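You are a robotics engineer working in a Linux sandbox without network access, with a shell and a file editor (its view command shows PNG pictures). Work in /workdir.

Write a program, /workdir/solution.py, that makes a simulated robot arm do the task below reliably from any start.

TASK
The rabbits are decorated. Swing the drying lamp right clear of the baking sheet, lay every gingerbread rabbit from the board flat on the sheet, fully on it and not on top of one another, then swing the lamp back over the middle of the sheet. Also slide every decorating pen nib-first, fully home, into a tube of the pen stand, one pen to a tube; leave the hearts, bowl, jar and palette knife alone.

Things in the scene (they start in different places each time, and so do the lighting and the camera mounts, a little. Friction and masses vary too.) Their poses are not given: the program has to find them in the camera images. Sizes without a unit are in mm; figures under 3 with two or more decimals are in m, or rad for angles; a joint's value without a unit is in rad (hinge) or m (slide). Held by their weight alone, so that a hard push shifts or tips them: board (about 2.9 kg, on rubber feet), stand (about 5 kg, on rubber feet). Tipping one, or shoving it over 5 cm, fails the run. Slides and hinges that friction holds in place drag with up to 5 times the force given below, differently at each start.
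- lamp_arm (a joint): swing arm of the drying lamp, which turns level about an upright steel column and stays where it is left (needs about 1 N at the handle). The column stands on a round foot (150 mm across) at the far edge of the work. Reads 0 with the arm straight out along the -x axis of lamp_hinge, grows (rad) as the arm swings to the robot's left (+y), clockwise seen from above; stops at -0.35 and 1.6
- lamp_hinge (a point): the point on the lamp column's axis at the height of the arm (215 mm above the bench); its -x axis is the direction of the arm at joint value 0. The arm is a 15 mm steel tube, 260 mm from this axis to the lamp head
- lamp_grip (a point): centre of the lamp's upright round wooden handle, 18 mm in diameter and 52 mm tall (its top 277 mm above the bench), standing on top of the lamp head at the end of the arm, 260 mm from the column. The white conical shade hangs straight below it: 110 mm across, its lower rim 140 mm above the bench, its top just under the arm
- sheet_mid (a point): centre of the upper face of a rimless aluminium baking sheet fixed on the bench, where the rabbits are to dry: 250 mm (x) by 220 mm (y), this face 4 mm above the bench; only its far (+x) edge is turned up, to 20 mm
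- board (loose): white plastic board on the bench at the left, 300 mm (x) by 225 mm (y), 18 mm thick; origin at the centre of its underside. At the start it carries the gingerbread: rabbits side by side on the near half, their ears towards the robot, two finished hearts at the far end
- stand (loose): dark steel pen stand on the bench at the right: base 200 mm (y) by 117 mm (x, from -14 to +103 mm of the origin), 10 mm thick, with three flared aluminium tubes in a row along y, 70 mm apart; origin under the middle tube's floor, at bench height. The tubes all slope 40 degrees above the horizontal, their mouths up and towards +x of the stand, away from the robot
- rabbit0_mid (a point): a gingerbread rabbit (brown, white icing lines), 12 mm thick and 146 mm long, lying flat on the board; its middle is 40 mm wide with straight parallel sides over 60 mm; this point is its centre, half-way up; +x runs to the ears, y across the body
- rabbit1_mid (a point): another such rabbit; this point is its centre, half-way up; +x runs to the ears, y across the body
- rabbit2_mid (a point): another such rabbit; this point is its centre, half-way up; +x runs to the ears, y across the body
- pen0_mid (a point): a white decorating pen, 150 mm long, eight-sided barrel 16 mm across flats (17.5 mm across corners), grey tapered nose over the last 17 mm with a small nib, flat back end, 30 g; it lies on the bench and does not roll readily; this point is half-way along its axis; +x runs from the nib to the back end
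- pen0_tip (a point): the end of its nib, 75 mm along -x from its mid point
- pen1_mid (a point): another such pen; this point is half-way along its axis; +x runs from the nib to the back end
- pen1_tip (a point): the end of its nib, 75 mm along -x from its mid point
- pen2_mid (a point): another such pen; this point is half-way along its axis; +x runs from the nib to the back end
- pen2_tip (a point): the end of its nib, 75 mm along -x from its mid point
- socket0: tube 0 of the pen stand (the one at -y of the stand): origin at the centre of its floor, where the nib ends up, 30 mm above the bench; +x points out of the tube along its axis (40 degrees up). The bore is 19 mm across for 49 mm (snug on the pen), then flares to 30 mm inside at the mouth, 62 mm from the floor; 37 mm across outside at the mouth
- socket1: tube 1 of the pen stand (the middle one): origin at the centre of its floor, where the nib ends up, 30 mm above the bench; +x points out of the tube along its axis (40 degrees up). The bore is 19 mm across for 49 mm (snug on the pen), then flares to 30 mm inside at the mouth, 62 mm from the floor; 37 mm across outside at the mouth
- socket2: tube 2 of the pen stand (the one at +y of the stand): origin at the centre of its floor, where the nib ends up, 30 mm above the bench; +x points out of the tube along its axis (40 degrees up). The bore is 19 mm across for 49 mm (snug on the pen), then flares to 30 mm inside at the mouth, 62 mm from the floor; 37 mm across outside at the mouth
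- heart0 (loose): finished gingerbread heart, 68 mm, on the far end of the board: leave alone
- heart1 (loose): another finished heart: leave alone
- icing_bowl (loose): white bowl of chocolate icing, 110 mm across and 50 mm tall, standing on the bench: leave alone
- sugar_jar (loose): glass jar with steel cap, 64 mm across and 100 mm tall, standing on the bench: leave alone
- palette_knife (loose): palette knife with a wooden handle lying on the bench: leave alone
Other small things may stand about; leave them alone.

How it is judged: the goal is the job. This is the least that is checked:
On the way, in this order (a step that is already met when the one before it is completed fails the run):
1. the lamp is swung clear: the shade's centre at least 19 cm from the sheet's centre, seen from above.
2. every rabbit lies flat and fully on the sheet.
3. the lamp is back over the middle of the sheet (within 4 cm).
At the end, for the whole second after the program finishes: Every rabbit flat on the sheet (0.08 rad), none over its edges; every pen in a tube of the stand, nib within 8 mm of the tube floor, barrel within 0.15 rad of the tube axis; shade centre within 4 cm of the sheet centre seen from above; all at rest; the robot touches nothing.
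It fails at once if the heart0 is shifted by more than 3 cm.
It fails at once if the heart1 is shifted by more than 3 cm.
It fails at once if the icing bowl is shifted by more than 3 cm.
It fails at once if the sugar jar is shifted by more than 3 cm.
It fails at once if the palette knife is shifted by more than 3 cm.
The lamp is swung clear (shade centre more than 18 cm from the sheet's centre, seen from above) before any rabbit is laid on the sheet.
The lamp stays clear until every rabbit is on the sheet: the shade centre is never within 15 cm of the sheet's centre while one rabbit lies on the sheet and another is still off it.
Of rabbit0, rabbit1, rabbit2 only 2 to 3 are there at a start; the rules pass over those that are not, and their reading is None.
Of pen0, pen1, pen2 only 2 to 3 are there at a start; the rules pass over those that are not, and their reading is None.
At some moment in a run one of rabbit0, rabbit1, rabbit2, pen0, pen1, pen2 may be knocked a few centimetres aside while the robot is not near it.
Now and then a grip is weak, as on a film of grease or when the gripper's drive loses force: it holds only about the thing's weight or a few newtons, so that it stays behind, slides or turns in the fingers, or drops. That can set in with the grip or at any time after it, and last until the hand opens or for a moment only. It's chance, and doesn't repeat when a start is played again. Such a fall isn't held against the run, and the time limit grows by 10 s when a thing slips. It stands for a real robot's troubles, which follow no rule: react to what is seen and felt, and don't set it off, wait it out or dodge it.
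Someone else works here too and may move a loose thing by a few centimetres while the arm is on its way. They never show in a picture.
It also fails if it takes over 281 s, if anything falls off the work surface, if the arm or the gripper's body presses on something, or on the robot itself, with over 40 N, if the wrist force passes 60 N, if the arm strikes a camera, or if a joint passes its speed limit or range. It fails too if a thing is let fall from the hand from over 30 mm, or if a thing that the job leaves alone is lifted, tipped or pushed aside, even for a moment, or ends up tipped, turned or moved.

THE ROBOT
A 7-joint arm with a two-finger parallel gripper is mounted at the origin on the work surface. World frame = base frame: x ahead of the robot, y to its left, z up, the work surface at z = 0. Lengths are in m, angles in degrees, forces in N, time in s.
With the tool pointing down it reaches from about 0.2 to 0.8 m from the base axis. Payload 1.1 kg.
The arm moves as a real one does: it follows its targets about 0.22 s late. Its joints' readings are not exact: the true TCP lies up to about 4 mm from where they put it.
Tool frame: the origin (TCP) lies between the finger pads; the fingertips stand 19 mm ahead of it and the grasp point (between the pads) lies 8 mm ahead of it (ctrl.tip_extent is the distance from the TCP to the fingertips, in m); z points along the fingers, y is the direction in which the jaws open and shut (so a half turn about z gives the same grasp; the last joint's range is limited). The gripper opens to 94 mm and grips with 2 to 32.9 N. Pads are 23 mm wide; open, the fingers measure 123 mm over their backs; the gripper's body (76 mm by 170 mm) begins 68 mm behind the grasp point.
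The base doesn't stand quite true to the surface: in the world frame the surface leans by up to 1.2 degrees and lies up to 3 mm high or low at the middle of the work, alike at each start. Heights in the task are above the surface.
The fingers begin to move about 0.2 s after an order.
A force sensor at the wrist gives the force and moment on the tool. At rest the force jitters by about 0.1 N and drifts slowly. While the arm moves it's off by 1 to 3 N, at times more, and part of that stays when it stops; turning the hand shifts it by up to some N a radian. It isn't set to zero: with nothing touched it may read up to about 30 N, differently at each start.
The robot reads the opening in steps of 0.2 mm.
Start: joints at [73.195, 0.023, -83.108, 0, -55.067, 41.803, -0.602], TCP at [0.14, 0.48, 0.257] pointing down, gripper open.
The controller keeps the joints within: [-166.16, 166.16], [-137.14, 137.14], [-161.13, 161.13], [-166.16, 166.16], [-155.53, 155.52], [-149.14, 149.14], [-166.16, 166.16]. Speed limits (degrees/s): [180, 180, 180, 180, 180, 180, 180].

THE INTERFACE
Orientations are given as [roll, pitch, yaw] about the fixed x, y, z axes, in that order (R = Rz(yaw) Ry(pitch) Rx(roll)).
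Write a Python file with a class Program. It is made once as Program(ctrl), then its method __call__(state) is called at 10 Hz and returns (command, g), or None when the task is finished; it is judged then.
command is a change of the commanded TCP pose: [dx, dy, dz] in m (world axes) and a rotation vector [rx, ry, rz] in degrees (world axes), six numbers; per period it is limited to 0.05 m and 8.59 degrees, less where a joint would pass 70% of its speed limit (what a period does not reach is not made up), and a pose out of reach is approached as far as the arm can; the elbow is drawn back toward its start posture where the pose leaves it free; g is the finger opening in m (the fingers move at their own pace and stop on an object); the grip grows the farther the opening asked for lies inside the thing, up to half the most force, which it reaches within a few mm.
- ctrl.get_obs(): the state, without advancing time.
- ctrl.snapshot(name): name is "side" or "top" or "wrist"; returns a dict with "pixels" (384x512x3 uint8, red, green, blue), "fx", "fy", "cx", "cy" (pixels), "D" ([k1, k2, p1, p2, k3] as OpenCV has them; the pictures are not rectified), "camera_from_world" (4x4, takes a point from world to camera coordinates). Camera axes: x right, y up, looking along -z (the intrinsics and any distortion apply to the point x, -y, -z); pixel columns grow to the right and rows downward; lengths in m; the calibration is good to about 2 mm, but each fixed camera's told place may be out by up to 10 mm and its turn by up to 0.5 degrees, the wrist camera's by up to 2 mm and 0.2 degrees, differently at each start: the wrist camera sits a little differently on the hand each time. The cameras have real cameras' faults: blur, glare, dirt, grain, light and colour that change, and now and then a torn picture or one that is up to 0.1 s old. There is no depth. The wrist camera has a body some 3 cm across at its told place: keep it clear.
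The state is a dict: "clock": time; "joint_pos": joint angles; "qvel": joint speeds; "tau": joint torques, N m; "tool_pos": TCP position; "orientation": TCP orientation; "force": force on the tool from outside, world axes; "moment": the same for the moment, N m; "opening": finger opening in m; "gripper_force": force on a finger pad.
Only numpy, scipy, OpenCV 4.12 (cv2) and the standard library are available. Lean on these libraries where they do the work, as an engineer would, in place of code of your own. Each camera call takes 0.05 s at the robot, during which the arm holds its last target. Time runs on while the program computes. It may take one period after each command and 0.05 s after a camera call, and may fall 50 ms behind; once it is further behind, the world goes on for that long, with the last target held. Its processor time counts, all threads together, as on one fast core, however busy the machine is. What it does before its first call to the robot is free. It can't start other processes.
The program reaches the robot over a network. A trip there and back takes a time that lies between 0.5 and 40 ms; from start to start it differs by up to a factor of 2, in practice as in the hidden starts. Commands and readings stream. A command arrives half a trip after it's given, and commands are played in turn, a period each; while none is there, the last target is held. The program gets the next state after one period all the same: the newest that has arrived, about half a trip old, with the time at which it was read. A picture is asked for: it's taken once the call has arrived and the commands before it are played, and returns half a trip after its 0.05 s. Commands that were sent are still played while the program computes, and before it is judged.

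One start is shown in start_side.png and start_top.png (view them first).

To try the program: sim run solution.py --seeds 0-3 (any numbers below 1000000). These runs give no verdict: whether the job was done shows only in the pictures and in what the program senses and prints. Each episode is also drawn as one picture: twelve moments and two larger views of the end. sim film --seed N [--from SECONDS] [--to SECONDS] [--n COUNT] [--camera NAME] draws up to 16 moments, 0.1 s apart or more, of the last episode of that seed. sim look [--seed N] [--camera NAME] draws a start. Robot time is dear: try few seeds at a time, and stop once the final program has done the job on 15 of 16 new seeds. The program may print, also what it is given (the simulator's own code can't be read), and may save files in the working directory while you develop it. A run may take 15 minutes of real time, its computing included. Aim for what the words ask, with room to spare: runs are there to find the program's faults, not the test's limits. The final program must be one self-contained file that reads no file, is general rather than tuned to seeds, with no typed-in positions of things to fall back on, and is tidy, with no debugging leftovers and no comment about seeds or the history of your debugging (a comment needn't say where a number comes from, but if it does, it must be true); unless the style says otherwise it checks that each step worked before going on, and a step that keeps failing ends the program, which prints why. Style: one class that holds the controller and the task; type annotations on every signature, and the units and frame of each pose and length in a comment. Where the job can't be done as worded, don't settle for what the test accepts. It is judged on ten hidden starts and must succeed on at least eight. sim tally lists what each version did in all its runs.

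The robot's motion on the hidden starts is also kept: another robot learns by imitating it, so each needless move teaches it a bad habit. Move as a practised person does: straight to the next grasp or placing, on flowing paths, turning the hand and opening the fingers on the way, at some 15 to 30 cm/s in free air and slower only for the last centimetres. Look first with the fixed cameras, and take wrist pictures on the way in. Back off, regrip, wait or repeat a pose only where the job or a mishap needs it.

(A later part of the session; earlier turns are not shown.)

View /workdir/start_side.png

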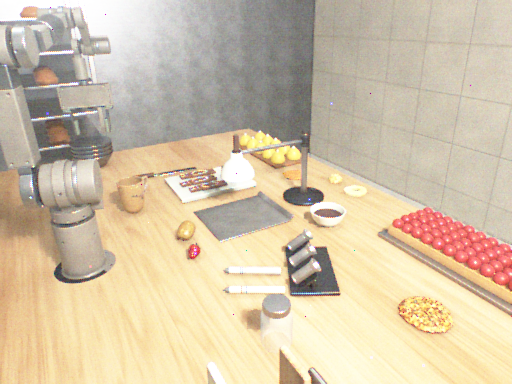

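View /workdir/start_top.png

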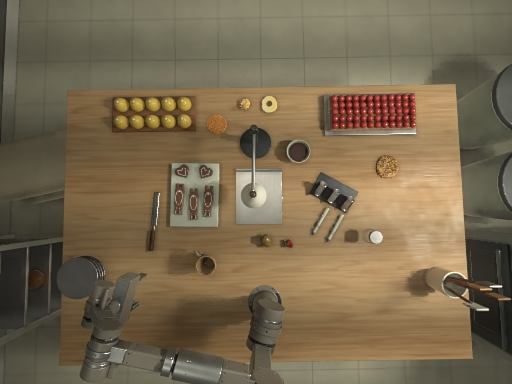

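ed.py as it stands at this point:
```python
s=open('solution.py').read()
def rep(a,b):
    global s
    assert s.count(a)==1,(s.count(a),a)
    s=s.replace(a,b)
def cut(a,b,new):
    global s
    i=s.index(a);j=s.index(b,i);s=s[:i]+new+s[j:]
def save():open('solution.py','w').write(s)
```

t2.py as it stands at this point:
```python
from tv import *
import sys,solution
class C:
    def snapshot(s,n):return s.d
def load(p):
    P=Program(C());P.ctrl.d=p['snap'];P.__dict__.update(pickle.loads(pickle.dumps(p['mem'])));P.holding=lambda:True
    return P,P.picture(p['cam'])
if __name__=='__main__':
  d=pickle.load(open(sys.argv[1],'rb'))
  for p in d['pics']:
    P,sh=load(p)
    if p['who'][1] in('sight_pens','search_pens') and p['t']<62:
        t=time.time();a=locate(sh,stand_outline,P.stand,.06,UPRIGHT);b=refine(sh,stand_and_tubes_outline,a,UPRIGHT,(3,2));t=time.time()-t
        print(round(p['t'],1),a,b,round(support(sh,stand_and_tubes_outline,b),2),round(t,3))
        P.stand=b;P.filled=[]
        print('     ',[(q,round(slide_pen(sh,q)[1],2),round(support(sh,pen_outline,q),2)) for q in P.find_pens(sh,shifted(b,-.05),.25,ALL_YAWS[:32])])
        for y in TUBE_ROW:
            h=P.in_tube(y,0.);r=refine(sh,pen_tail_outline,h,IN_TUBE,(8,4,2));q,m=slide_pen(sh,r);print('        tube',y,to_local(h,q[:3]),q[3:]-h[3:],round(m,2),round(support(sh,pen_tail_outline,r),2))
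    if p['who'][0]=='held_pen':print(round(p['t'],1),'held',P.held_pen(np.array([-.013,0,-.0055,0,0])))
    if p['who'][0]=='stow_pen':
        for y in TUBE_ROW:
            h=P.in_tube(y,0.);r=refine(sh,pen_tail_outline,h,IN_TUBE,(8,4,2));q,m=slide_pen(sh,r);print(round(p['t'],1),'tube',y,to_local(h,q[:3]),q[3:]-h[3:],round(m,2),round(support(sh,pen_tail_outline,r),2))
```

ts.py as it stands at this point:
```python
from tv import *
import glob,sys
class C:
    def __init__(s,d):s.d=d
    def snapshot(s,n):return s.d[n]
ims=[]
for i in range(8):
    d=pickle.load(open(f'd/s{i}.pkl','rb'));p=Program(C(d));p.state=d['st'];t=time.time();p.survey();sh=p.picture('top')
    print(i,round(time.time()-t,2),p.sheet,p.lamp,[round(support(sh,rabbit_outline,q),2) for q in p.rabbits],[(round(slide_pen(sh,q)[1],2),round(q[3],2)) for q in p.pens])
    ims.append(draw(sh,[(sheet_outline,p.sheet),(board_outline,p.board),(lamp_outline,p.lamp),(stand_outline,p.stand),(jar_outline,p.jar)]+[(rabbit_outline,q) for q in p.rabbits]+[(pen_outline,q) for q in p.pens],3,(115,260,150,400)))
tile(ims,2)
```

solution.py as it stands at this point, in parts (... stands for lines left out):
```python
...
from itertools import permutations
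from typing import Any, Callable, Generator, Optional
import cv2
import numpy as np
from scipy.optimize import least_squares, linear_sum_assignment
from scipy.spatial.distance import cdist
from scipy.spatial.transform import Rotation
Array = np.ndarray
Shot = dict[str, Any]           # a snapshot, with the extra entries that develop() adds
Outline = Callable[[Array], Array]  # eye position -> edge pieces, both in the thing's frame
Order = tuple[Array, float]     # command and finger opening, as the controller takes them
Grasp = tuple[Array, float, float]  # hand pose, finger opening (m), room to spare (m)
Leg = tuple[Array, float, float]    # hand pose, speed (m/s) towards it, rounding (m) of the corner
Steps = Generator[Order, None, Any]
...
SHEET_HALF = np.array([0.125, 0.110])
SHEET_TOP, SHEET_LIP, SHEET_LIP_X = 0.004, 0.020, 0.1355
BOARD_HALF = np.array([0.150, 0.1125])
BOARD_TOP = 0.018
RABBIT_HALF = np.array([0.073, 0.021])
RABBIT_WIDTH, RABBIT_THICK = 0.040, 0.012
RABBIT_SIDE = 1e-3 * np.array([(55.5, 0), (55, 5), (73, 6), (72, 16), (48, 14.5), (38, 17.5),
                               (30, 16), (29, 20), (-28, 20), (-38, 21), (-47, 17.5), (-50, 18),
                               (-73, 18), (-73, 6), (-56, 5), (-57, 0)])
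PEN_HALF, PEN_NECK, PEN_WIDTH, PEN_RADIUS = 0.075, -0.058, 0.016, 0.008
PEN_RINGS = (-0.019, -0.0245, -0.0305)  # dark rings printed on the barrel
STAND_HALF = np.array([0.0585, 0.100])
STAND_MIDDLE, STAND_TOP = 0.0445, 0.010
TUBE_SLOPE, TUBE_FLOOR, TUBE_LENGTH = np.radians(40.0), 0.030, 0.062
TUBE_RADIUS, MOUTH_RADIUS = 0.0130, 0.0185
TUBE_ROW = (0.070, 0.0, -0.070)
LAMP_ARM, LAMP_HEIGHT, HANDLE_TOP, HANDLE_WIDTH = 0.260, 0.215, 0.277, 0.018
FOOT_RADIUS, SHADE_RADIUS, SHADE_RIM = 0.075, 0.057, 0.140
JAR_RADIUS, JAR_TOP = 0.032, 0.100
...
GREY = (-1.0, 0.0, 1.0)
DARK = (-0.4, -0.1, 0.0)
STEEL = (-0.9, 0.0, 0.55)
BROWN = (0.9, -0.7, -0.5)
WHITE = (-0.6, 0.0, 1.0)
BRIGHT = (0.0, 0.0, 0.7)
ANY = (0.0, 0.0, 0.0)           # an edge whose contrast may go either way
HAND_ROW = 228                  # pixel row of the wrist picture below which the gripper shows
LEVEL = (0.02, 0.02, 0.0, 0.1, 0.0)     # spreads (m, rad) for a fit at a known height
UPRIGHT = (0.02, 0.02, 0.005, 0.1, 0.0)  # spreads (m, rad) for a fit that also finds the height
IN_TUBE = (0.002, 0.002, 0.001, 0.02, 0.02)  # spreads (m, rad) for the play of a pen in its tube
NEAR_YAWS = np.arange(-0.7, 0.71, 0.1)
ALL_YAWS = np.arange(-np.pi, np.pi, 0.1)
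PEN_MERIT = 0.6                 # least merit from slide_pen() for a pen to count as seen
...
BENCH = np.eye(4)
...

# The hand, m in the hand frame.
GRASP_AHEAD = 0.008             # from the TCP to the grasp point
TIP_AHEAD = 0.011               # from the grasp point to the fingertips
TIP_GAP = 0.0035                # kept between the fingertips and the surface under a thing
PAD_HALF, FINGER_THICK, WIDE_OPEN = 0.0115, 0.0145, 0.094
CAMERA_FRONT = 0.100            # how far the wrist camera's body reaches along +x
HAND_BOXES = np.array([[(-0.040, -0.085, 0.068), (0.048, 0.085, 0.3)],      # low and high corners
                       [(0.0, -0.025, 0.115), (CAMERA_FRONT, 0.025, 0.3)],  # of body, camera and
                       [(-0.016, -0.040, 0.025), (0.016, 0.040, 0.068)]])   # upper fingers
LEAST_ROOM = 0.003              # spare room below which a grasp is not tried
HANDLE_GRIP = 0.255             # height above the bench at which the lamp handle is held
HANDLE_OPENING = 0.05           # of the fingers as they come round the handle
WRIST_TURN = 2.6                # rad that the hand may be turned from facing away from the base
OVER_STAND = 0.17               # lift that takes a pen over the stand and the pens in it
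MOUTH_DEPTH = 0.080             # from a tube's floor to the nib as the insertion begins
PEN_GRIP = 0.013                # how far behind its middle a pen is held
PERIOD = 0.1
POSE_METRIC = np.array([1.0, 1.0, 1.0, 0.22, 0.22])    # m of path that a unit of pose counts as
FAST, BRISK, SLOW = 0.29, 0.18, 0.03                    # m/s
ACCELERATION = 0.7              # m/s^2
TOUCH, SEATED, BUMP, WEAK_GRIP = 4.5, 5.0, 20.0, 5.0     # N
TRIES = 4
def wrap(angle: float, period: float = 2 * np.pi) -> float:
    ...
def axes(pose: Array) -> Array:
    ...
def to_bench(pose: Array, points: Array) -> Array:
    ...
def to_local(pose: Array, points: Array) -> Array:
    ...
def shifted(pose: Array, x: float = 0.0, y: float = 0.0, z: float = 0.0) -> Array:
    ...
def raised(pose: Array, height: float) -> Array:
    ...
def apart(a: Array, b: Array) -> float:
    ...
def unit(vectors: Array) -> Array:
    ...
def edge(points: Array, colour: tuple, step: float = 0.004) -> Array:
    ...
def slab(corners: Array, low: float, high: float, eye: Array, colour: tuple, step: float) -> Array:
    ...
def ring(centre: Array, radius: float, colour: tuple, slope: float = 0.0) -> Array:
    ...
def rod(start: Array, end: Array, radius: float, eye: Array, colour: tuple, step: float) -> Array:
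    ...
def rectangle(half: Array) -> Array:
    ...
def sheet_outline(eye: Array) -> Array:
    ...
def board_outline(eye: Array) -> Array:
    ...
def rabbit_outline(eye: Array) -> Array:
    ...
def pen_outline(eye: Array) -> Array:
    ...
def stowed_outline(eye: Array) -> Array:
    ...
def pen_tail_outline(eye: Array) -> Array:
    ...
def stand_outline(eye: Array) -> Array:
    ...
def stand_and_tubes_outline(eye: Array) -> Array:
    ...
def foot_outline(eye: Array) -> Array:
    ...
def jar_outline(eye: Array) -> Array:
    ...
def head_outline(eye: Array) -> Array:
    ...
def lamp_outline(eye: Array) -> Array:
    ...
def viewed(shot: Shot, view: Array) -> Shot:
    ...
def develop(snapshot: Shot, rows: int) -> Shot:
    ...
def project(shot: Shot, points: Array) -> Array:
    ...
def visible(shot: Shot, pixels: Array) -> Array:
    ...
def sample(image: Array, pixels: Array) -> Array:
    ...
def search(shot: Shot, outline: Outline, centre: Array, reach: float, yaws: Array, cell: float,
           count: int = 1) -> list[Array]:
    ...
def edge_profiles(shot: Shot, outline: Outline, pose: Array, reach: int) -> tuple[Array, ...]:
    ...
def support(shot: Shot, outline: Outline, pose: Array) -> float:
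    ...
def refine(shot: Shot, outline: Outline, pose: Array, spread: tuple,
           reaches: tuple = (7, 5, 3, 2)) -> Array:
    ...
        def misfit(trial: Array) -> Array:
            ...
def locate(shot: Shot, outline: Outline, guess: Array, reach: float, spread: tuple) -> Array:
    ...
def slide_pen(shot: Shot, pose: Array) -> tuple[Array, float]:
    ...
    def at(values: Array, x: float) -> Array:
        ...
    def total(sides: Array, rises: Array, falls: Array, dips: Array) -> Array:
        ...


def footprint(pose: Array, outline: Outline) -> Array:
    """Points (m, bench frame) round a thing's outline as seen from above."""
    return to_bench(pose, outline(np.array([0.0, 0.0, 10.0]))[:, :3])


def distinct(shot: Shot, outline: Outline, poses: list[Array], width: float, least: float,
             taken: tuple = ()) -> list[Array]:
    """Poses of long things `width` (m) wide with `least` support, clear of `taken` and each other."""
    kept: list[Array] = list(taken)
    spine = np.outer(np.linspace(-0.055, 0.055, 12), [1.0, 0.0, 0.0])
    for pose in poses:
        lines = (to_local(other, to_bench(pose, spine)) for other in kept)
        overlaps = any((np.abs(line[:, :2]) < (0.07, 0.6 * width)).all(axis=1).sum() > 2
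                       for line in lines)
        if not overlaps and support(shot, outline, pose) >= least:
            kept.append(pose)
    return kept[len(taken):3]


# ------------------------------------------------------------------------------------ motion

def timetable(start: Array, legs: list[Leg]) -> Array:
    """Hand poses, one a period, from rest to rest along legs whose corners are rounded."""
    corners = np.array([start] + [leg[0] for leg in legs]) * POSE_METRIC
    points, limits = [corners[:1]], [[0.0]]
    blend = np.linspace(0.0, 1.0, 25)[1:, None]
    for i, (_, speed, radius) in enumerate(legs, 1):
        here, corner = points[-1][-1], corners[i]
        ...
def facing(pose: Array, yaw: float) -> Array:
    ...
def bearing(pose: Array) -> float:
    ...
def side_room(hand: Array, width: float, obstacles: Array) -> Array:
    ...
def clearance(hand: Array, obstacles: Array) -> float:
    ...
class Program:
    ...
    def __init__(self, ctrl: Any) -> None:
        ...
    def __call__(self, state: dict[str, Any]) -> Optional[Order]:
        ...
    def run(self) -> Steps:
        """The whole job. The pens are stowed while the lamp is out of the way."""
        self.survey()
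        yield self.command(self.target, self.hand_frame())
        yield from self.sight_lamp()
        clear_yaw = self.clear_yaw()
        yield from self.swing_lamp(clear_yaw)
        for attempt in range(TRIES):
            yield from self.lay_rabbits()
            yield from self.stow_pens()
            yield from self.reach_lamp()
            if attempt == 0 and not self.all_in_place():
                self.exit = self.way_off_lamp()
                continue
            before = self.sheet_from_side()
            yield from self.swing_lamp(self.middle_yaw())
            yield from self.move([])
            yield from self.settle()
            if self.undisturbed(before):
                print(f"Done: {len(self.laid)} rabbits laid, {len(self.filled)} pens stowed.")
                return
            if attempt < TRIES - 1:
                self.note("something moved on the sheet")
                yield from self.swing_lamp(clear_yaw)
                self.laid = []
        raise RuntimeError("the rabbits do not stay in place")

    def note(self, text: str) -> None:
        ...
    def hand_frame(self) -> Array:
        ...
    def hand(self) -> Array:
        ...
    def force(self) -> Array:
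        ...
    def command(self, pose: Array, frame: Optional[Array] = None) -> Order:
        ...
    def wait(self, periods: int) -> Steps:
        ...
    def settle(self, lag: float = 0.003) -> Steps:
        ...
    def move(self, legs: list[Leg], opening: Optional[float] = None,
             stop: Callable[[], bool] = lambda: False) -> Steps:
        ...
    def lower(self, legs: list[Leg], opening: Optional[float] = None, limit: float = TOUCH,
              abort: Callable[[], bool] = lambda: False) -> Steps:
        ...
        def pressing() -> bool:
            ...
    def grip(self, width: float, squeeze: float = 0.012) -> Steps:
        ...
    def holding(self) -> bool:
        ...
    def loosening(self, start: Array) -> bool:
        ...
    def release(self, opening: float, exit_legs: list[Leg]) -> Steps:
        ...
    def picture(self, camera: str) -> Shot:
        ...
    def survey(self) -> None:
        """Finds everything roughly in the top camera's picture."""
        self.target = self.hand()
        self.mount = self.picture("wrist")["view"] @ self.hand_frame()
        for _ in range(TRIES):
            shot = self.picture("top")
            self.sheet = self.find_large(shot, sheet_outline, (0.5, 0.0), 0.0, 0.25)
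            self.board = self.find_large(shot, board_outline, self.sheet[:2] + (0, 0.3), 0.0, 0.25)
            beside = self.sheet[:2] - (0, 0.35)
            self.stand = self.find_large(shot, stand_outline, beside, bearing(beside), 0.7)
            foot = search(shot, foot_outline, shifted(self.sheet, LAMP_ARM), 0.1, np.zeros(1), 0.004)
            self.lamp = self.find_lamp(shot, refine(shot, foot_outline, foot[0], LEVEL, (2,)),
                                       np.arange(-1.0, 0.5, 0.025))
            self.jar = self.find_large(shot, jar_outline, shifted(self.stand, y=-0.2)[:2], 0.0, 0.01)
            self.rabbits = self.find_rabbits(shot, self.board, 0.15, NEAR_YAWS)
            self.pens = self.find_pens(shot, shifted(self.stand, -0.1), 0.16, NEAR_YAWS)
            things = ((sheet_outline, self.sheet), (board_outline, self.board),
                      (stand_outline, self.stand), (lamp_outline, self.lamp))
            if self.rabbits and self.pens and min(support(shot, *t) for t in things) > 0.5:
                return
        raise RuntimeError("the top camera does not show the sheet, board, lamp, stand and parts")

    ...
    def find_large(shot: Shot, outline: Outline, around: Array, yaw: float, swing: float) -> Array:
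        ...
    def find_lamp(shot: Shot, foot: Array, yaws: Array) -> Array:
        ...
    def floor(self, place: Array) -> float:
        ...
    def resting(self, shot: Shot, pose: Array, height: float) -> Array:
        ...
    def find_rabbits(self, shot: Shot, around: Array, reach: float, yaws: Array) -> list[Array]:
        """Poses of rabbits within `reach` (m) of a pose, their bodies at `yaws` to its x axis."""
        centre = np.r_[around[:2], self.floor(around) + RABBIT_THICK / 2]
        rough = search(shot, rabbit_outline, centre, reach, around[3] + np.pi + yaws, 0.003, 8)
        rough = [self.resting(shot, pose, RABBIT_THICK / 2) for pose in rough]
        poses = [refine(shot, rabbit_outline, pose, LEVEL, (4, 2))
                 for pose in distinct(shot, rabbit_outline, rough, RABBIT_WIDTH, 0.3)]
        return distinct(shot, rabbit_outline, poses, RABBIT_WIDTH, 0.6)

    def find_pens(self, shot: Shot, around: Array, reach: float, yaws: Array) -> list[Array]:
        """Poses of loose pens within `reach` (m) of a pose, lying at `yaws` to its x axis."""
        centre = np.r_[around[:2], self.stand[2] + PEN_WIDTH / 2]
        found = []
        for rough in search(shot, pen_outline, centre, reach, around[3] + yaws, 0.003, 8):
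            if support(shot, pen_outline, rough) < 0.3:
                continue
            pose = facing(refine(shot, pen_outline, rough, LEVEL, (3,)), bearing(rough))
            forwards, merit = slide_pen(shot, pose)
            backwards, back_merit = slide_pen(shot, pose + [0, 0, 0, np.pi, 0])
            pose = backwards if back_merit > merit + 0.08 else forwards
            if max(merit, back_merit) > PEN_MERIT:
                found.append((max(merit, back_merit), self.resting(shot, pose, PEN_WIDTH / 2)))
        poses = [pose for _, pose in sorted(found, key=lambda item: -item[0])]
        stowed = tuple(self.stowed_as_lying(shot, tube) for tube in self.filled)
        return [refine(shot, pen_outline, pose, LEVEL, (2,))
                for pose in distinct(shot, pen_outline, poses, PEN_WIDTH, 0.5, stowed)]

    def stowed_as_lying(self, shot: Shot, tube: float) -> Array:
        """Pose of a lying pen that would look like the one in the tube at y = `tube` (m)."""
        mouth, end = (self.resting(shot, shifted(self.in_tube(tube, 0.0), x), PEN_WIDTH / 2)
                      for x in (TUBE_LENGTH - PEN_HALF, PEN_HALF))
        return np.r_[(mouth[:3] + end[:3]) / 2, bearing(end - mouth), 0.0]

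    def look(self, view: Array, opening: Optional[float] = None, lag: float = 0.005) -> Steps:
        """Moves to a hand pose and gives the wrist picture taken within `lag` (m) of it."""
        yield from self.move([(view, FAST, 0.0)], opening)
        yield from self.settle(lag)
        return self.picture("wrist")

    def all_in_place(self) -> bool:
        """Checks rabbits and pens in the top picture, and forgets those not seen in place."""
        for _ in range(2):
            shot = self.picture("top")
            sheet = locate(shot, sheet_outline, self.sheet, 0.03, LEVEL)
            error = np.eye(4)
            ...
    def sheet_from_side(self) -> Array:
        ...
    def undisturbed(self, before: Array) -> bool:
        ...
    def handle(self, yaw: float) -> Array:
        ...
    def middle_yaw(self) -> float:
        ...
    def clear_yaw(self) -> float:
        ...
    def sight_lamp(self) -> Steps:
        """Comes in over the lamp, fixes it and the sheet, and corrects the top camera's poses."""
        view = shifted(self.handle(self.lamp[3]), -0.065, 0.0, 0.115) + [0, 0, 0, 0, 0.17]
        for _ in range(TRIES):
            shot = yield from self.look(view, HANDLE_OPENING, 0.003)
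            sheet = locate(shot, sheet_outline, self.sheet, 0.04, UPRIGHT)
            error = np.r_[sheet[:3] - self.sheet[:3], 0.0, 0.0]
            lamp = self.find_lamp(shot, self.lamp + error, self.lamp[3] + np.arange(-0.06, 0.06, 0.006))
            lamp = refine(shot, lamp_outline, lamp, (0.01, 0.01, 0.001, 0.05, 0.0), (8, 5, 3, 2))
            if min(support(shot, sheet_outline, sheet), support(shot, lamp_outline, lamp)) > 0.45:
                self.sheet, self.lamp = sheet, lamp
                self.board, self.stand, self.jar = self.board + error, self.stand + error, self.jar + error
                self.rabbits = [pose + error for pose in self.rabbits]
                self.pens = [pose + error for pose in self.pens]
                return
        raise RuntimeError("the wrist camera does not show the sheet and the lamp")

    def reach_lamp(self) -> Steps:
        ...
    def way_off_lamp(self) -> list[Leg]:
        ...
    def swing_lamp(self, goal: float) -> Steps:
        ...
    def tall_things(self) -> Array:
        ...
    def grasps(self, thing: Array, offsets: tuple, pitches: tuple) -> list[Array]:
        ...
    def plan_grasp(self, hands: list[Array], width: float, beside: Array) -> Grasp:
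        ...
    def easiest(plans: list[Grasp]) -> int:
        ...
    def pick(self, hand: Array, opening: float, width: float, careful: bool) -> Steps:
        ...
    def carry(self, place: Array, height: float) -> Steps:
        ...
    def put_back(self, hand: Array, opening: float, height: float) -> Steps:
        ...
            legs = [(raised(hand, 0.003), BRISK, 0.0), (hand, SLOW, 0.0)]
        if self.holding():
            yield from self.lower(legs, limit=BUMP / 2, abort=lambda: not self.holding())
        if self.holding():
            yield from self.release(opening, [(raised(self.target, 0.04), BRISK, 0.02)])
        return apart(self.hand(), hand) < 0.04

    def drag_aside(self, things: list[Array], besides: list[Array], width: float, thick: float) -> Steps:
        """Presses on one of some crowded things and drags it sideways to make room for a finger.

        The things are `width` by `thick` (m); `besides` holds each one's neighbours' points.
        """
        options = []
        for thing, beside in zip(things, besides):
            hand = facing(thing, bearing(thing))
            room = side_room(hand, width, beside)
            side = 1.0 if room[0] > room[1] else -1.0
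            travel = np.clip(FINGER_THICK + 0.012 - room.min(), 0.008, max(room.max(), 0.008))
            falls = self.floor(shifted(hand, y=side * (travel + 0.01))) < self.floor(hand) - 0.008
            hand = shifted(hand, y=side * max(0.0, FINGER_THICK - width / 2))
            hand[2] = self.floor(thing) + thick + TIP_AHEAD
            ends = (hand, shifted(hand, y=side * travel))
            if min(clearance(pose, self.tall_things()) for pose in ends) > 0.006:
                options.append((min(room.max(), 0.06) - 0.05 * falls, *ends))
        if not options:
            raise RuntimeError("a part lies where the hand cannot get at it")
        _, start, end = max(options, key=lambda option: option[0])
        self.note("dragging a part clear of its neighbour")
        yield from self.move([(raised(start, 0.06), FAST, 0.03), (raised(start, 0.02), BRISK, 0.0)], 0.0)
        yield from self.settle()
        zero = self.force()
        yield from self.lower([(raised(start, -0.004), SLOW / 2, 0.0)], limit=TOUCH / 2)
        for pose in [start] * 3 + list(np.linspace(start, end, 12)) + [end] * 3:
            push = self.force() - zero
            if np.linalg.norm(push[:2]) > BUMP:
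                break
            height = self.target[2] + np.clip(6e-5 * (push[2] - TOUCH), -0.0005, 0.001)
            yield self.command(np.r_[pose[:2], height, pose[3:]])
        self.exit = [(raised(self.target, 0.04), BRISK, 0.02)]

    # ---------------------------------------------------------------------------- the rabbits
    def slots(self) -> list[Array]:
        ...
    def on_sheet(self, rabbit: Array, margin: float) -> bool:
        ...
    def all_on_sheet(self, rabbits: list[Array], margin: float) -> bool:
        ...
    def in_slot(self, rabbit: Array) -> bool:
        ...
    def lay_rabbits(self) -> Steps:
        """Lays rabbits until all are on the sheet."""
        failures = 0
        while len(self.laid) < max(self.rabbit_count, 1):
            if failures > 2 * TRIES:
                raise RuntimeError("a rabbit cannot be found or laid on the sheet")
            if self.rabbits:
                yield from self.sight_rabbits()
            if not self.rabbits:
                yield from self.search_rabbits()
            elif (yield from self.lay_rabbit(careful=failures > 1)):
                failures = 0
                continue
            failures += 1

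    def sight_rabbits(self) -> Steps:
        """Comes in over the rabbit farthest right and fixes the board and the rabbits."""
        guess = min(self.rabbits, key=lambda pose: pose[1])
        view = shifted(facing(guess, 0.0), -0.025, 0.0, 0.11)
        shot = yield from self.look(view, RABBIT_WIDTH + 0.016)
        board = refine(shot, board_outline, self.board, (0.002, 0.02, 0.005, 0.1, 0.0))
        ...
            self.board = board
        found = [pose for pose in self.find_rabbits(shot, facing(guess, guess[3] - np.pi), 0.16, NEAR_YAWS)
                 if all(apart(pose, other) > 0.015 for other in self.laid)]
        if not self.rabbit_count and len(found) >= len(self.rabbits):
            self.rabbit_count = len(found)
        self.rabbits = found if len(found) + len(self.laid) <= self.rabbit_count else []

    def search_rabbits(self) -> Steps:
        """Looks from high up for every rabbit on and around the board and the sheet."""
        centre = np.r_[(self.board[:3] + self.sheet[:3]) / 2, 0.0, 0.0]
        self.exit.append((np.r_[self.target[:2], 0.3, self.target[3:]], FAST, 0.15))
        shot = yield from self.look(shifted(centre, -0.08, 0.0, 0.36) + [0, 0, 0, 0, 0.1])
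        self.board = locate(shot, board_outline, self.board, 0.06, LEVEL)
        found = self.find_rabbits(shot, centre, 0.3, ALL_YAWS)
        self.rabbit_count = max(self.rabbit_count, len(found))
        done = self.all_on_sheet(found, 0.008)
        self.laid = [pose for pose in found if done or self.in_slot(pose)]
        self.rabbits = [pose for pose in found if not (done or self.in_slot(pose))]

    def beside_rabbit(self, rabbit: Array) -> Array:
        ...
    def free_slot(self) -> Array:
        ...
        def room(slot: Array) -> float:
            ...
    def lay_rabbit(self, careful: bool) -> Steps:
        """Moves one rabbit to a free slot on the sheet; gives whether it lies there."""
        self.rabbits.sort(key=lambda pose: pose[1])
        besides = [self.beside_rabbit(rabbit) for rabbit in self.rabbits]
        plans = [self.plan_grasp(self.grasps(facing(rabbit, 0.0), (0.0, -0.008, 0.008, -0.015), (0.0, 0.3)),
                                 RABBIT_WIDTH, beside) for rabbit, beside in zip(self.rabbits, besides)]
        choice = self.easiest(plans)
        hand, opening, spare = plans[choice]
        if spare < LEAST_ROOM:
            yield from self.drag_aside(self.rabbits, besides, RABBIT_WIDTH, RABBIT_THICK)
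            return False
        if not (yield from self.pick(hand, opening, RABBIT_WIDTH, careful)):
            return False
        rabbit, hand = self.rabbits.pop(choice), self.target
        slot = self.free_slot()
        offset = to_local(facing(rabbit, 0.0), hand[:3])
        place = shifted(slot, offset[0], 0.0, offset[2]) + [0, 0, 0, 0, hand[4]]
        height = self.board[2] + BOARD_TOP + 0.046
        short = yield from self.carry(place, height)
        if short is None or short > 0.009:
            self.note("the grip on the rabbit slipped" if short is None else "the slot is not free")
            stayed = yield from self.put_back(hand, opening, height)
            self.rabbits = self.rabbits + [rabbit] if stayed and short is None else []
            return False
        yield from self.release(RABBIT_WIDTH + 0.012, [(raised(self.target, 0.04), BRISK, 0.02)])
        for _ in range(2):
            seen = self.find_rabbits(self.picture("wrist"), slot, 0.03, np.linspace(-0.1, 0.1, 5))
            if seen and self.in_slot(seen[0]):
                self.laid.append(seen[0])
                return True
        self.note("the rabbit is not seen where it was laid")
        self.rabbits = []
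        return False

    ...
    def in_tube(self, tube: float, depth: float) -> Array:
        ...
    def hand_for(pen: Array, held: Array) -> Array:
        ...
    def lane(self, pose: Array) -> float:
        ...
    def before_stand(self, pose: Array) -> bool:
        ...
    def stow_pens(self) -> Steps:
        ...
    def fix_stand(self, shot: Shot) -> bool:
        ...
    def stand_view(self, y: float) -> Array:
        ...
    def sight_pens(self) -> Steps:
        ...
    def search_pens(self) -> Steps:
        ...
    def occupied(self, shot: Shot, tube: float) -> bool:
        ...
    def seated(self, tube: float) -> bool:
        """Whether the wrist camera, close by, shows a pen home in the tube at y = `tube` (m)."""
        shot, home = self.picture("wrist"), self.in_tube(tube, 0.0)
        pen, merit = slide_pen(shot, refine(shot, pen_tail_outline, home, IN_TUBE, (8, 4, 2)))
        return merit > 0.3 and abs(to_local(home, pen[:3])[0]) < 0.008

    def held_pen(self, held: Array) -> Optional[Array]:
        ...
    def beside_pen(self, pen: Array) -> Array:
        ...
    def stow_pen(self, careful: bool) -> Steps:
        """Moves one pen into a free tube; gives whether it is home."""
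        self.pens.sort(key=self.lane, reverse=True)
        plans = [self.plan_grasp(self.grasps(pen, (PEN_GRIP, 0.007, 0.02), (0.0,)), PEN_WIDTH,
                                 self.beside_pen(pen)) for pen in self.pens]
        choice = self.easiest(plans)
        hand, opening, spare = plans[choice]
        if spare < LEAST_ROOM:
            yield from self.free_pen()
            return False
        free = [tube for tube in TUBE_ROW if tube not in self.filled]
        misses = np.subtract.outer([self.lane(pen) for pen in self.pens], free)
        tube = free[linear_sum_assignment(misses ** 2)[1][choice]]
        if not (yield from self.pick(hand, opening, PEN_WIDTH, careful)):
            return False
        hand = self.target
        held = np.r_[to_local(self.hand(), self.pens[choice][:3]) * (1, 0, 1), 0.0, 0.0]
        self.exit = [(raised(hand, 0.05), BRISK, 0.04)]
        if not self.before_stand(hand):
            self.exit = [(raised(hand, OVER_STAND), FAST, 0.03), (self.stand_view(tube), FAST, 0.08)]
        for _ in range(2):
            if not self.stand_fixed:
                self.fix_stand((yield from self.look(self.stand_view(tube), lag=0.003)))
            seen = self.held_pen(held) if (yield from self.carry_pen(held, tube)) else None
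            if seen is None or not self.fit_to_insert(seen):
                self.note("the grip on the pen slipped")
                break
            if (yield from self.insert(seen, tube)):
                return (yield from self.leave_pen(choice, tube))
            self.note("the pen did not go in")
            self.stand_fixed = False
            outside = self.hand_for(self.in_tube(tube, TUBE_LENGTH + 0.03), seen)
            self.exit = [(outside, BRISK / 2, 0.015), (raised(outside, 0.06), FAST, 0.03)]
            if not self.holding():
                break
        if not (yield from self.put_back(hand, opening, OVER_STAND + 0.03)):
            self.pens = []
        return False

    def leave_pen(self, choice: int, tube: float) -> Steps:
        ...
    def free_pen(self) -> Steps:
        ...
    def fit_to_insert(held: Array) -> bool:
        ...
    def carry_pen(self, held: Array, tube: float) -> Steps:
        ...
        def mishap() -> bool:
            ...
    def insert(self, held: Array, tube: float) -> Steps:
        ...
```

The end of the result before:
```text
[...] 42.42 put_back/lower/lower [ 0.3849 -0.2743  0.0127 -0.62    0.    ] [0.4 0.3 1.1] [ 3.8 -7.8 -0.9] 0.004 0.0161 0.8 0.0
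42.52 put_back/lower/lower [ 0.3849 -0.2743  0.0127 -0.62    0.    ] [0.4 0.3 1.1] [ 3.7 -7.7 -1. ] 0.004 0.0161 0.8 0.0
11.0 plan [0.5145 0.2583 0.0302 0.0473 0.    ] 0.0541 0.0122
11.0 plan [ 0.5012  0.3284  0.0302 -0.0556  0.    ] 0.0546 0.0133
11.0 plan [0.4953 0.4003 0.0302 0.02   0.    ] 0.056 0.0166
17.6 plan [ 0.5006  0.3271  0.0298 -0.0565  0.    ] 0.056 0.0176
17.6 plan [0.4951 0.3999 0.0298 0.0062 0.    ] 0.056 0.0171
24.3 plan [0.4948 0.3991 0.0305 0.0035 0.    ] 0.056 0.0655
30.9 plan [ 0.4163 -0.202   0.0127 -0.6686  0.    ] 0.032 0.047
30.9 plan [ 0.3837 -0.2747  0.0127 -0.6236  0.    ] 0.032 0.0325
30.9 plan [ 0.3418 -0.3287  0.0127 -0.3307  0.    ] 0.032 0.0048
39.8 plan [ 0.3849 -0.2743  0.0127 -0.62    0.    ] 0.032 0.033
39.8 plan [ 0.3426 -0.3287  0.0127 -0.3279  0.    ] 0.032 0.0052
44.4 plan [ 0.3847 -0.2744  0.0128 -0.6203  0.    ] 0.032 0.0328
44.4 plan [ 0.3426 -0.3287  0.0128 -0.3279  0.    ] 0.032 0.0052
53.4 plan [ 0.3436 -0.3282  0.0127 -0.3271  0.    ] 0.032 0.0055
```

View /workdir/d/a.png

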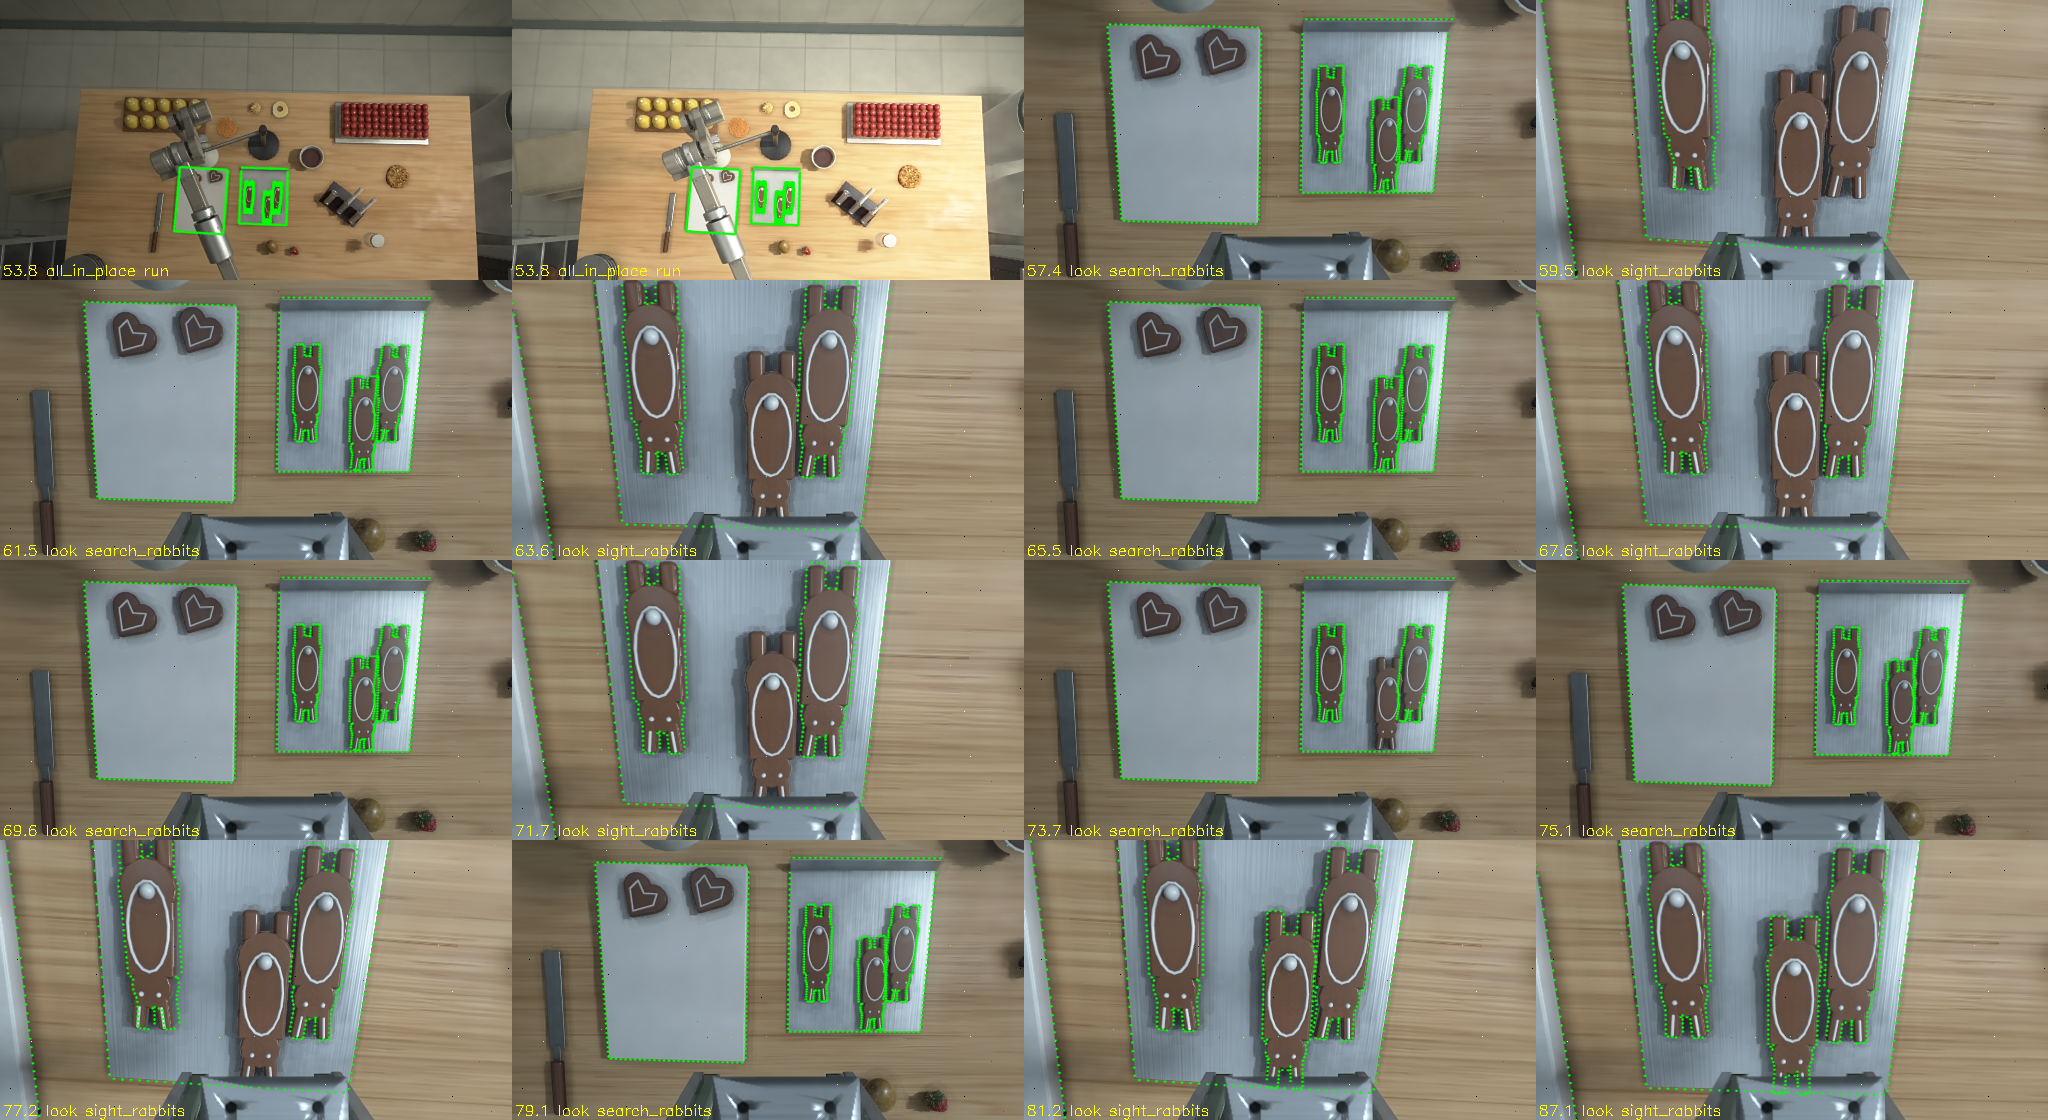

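```bash
cd /workdir; python3 - <<'E'
from ed import *
import ed
cut("        rough = search(shot, rabbit_outline, centre","    def find_pens(",'''        rough = search(shot, rabbit_outline, centre, reach, around[3] + np.pi + yaws, 0.003, 12)
        poses = []
        for pose in separate(rough, RABBIT_WIDTH)[:4]:
            pose = self.resting(shot, pose, RABBIT_THICK / 2)
            pose = search(shot, rabbit_outline, pose, 0.008, pose[3] + np.linspace(-0.075, 0.075, 7), 0.002)[0]
            poses.append(refine(shot, rabbit_outline, pose, LEVEL, (3, 2)))
        rated = [(support(shot, rabbit_outline, pose), pose) for pose in poses]
        return separate(best_first(rated, 0.55), RABBIT_WIDTH)[:3]

''')
cut("        found = []\n        for rough in search(shot, pen_outline","    def stowed_as_lying",'''        rated = []
        for pose in search(shot, pen_outline, centre, reach, around[3] + yaws, 0.003, 8):
            pose = facing(refine(shot, pen_outline, pose, LEVEL, (4, 2)), bearing(pose))
            forwards, merit = slide_pen(shot, pose)
            backwards, back_merit = slide_pen(shot, pose + [0, 0, 0, np.pi, 0])
            pose = backwards if back_merit > merit + 0.08 else forwards
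            if support(shot, pen_outline, pose) > 0.5:
                rated.append((max(merit, back_merit), self.resting(shot, pose, PEN_WIDTH / 2)))
        stowed = [self.stowed_as_lying(shot, tube) for tube in self.filled]
        poses = separate(stowed + best_first(rated, PEN_MERIT), PEN_WIDTH)[len(stowed):3]
        return [refine(shot, pen_outline, pose, LEVEL, (2,)) for pose in poses]

''')
cut("def distinct(","\n\n# ------------------------------------------------------------------------------------ motion",'''def best_first(rated: list[tuple[float, Array]], least: float) -> list[Array]:
    """The poses rated at `least` or more, the best first."""
    return [pose for rating, pose in sorted(rated, key=lambda item: -item[0]) if rating >= least]


def separate(poses: list[Array], width: float) -> list[Array]:
    """The poses of long things `width` (m) wide, less those that overlap an earlier one."""
    kept: list[Array] = []
    spine = np.outer(np.linspace(-0.055, 0.055, 12), [1.0, 0.0, 0.0])
    for pose in poses:
        lines = [np.abs(to_local(other, to_bench(pose, spine))[:, :2]) for other in kept]
        if all((line < (0.07, 0.6 * width)).all(axis=1).sum() <= 2 for line in lines):
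            kept.append(pose)
    return kept
''')
cut("HAND_BOXES =","LEAST_ROOM",'''HAND_BOXES = np.array([                                 # low and high corners of
    [(-0.038, -0.085, 0.068), (0.038, 0.085, 0.3)],     # the body,
    [(0.0, -0.030, 0.068), (0.050, 0.030, 0.3)],        # the block on its front,
    [(0.0, -0.025, 0.115), (CAMERA_FRONT, 0.025, 0.3)],  # the camera
    [(-0.016, -0.040, 0.025), (0.016, 0.040, 0.068)]])  # and the upper fingers
''')
cut("        yield from self.settle()\n        zero = self.force()\n        yield from self.lower([(raised(start, -0.004)","        self.exit = [(raised(self.target, 0.04), BRISK, 0.02)]\n\n    # ---",'''        yield from self.settle()
        zero = self.force()
        yield from self.lower([(raised(start, -0.004), SLOW / 2, 0.0)], limit=TOUCH / 2)
        start[2] = end[2] = self.hand()[2] - 0.0025
        yield from self.move([(start, SLOW, 0.0), (end, SLOW, 0.0)],
                             stop=lambda: np.linalg.norm((self.force() - zero)[:2]) > BUMP)
        yield from self.wait(2)
''')
rep('''        done = self.all_on_sheet(found, 0.008)
''','''        self.sheet = refine(shot, sheet_outline, self.sheet, (0.002, 0.002, 0.0, 0.01, 0.0), (4, 2))
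        done = self.all_on_sheet(found, 0.004)
''')
rep("abs(to_local(home, pen[:3])[0]) < 0.008","abs(to_local(home, pen[:3])[0]) < 0.010")
rep("    def drag_aside(",'''    def regrip(self, hand: Array, opening: float, width: float) -> Steps:
        """Sets a slipping thing down and grips it afresh, if it has hardly left the hand pose.

        Gives whether the thing, `width` (m) wide, is held again.
        """
        if not self.holding() or apart(self.hand(), hand) > 0.04:
            return False
        yield from self.put_back(hand, opening, hand[2])
        if not self.exit:
            return False
        self.exit = []
        yield from self.wait(2)
        return (yield from self.grip(width))

    def drag_aside(''')
cut("        short = yield from self.carry(place, height)\n","            stayed =",'''        for _ in range(TRIES):
            short = yield from self.carry(place, height)
            if short is not None:
                break
            self.note("the grip on the rabbit slipped")
            if not (yield from self.regrip(hand, opening, RABBIT_WIDTH)):
                break
        if short is None or short > 0.009:
''')
cut("        self.exit = [(raised(hand, 0.05), BRISK, 0.04)]\n","            if (yield from self.insert(seen",'''        lift = [(raised(hand, 0.05), BRISK, 0.04)]
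        if not self.before_stand(hand):
            lift = [(raised(hand, OVER_STAND), FAST, 0.03), (self.stand_view(tube), FAST, 0.08)]
        self.exit = lift
        for _ in range(3):
            if not self.stand_fixed:
                self.fix_stand((yield from self.look(self.stand_view(tube), lag=0.003)))
            seen = self.held_pen(held) if (yield from self.carry_pen(held, tube)) else None
            if seen is None or not self.fit_to_insert(seen):
                self.note("the grip on the pen slipped")
                if not (yield from self.regrip(hand, opening, PEN_WIDTH)):
                    break
                self.exit = lift
                continue
''')
save()
E
cat > t7.py <<'E'
from t2 import *
import glob
for f in sorted(glob.glob('d/r*.pkl')+glob.glob('old/r*.pkl')):
  d=pickle.load(open(f,'rb'));print(f)
  for p in d['pics']:
    w=p['who'][:2]
    P,sh=load(p);t=time.time()
    if 'sight_rabbits' in w:
        g=min(P.rabbits,key=lambda q:q[1]);R=P.find_rabbits(sh,facing(g,g[3]-np.pi),.16,NEAR_YAWS)
    elif 'search_rabbits' in w:R=P.find_rabbits(sh,np.r_[(P.board[:3]+P.sheet[:3])/2,0,0],.3,ALL_YAWS)
    elif 'all_in_place' in w or 'recheck_rabbits' in w:R=P.find_rabbits(sh,P.sheet,.1,np.linspace(-.3,.3,7))
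    else:continue
    print('  ',round(p['t'],1),w[1],len(P.rabbits),[(round(q[3],3),round(support(sh,rabbit_outline,q),2)) for q in R],round(time.time()-t,2))
E
python3 t7.py | sed 's/np.float64//g'; python3 ts.py | sed 's/np.float64//g'
```

```text
d/r10748_22344.pkl
   9.6 sight_rabbits 2 [((2.921), 0.99), ((3.116), 0.94)] 0.12
   16.0 sight_rabbits 1 [((3.136), 0.98)] 0.12
   46.9 run 0 [((3.084), 0.89), ((3.081), 0.6)] 0.07
   46.9 run 0 [((3.091), 0.92), ((3.178), 0.61)] 0.08
d/r15199_22479.pkl
   10.1 sight_rabbits 3 [((3.006), 1.0), ((2.938), 0.96)] 0.15
   16.9 sight_rabbits 2 [((2.944), 0.99), ((3.272), 0.92)] 0.15
   23.6 sight_rabbits 1 [((3.295), 0.98)] 0.17
   27.3 sight_rabbits 1 [((3.298), 0.98)] 0.15
   53.8 run 0 [((3.125), 0.91), ((3.101), 0.83)] 0.09
   53.8 run 0 [((3.145), 0.89), ((3.105), 0.87)] 0.08
   57.4 search_rabbits 0 [((3.149), 0.94), ((3.09), 0.83), ((3.159), 0.61)] 0.46
   59.5 sight_rabbits 1 [((3.139), 0.96), ((3.145), 0.94), ((3.158), 0.77)] 0.14
   61.5 search_rabbits 0 [((3.149), 0.93), ((3.095), 0.82), ((3.159), 0.63)] 0.48
   63.6 sight_rabbits 1 [((3.137), 0.95), ((3.145), 0.94), ((3.16), 0.85)] 0.16
   65.5 search_rabbits 0 [((3.149), 0.94), ((3.102), 0.82), ((3.157), 0.63)] 0.52
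   67.6 sight_rabbits 1 [((3.145), 0.96), ((3.138), 0.95)] 0.16
   69.6 search_rabbits 0 [((3.149), 0.94), ((3.096), 0.81), ((3.158), 0.64)] 0.48
   71.7 sight_rabbits 1 [((3.137), 0.96), ((3.147), 0.92)] 0.14
   73.7 search_rabbits 0 [((3.147), 0.92), ((3.092), 0.81), ((3.139), 0.6)] 0.49
   75.1 search_rabbits 0 [((3.146), 0.93), ((3.115), 0.79), ((3.156), 0.61)] 0.49
   77.2 sight_rabbits 1 [((3.138), 0.96), ((3.146), 0.93), ((3.161), 0.81)] 0.17
   79.1 search_rabbits 0 [((3.147), 0.95), ((3.09), 0.84), ((3.137), 0.59)] 0.54
   81.2 sight_rabbits 1 [((3.138), 0.97), ((3.146), 0.93), ((3.162), 0.8)] 0.16
   87.1 sight_rabbits 1 [((3.138), 0.96), ((3.146), 0.95), ((3.15), 0.92)] 0.17
d/r20329_22376.pkl
   10.3 sight_rabbits 2 [((3.129), 0.98), ((3.2), 0.97)] 0.17
   17.2 sight_rabbits 1 [((3.201), 0.99)] 0.12
   52.7 run 0 [((3.118), 0.92), ((3.089), 0.9)] 0.09
d/r7003_22409.pkl
   11.0 sight_rabbits 3 [((3.086), 1.0), ((3.189), 0.99), ((3.162), 0.9)] 0.16
   17.6 sight_rabbits 2 [((3.143), 1.0), ((3.087), 0.99)] 0.15
   24.3 sight_rabbits 1 [((3.146), 0.98)] 0.13
   64.1 run 0 [((3.067), 0.88), ((3.051), 0.88), ((3.072), 0.87)] 0.16
old/r2084_21801.pkl
   10.9 sight_rabbits 3 [((2.984), 1.0), ((3.207), 1.0), ((3.268), 0.89)] 0.2
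   17.6 sight_rabbits 2 [((2.987), 0.98), ((3.275), 0.96)] 0.15
   24.4 sight_rabbits 1 [((3.284), 0.97)] 0.14
   56.7 run 0 [((3.192), 0.89), ((3.203), 0.88), ((3.202), 0.88)] 0.08
old/r3297_21363.pkl
   11.0 sight_rabbits 3 [((3.045), 1.0), ((3.263), 0.96), ((2.939), 0.94)] 0.16
   17.8 sight_rabbits 2 [((3.27), 0.98), ((2.944), 0.98)] 0.14
   24.5 sight_rabbits 1 [((2.946), 0.99)] 0.14
old/r3297_21807.pkl
   11.0 sight_rabbits 3 [((3.046), 0.99), ((3.263), 0.98), ((2.939), 0.95)] 0.17
   17.7 sight_rabbits 2 [((3.27), 0.97), ((2.944), 0.97)] 0.16
   24.5 sight_rabbits 1 [((2.946), 0.99)] 0.11
   56.3 run 0 [((3.132), 0.9), ((3.126), 0.89), ((3.14), 0.85)] 0.08
old/r42756_21786.pkl
   10.6 sight_rabbits 3 [((3.06), 0.97), ((3.284), 0.95), ((3.074), 0.86)] 0.14
   17.1 sight_rabbits 2 [((3.297), 0.96), ((3.067), 0.95)] 0.15
   23.9 sight_rabbits 1 [((3.073), 0.93)] 0.1
   59.8 run 0 [((3.027), 0.97), ((3.013), 0.94), ((3.031), 0.88)] 0.1
old/r8704_21809.pkl
   10.5 sight_rabbits 3 [((3.207), 0.96), ((3.3), 0.95), ((2.997), 0.92)] 0.14
   17.0 sight_rabbits 2 [((3.0), 1.0), ((3.213), 0.94)] 0.14
   23.6 sight_rabbits 1 [((3.0), 0.98)] 0.13
   67.3 run 0 [((3.069), 0.84), ((3.1), 0.7), ((3.07), 0.59)] 0.09
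   70.8 search_rabbits 0 [((3.099), 0.95), ((3.09), 0.9), ((3.093), 0.87)] 0.44
   72.7 sight_rabbits 1 [((3.088), 0.97), ((3.091), 0.96), ((3.042), 0.7)] 0.14
0 0.44 [ 0.5194  0.0403  0.     -0.0549  0.    ] [ 0.7661  0.0235  0.     -0.2414  0.    ] [0.85, 0.84, 0.71] [(0.85, (-0.68)), (0.84, (-0.53))]
1 0.45 [0.4905 0.0487 0.     0.0525 0.    ] [0.7516 0.051  0.     0.1669 0.    ] [0.95, 0.94, 0.92] [(0.84, (-0.5)), (0.83, (-0.51)), (0.83, (-0.8))]
2 0.47 [0.4777 0.0133 0.     0.0314 0.    ] [0.7395 0.0174 0.     0.2493 0.    ] [0.88, 0.87, 0.86] [(0.85, (-0.82)), (0.84, (-0.44)), (0.81, (-0.85))]
3 0.4 [ 0.5103  0.0523  0.     -0.0127  0.    ] [ 0.7713  0.0314  0.     -0.1123  0.    ] [0.92, 0.91] [(0.86, (-0.66)), (0.86, (-0.89)), (0.85, (-0.37))]
4 0.39 [ 0.5002  0.0282  0.     -0.0675  0.    ] [ 0.7533  0.0277  0.     -0.0988  0.    ] [0.95, 0.9, 0.89] [(0.85, (-0.57)), (0.84, (-0.73))]
5 0.52 [ 0.5085  0.0383  0.     -0.0752  0.    ] [0.7708 0.0341 0.     0.2389 0.    ] [0.92, 0.91, 0.88] [(0.83, (-0.66)), (0.83, (-0.61)), (0.81, (-0.32))]
6 0.46 [0.5032 0.0318 0.     0.0094 0.    ] [ 0.7579  0.0254  0.     -0.2994  0.    ] [0.92, 0.91] [(0.85, (-0.73)), (0.85, (-0.48))]
7 0.49 [0.5141 0.0269 0.     0.0041 0.    ] [0.7621 0.0366 0.     0.0945 0.    ] [0.88, 0.87, 0.86] [(0.86, (-0.44)), (0.85, (-0.62))]
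```

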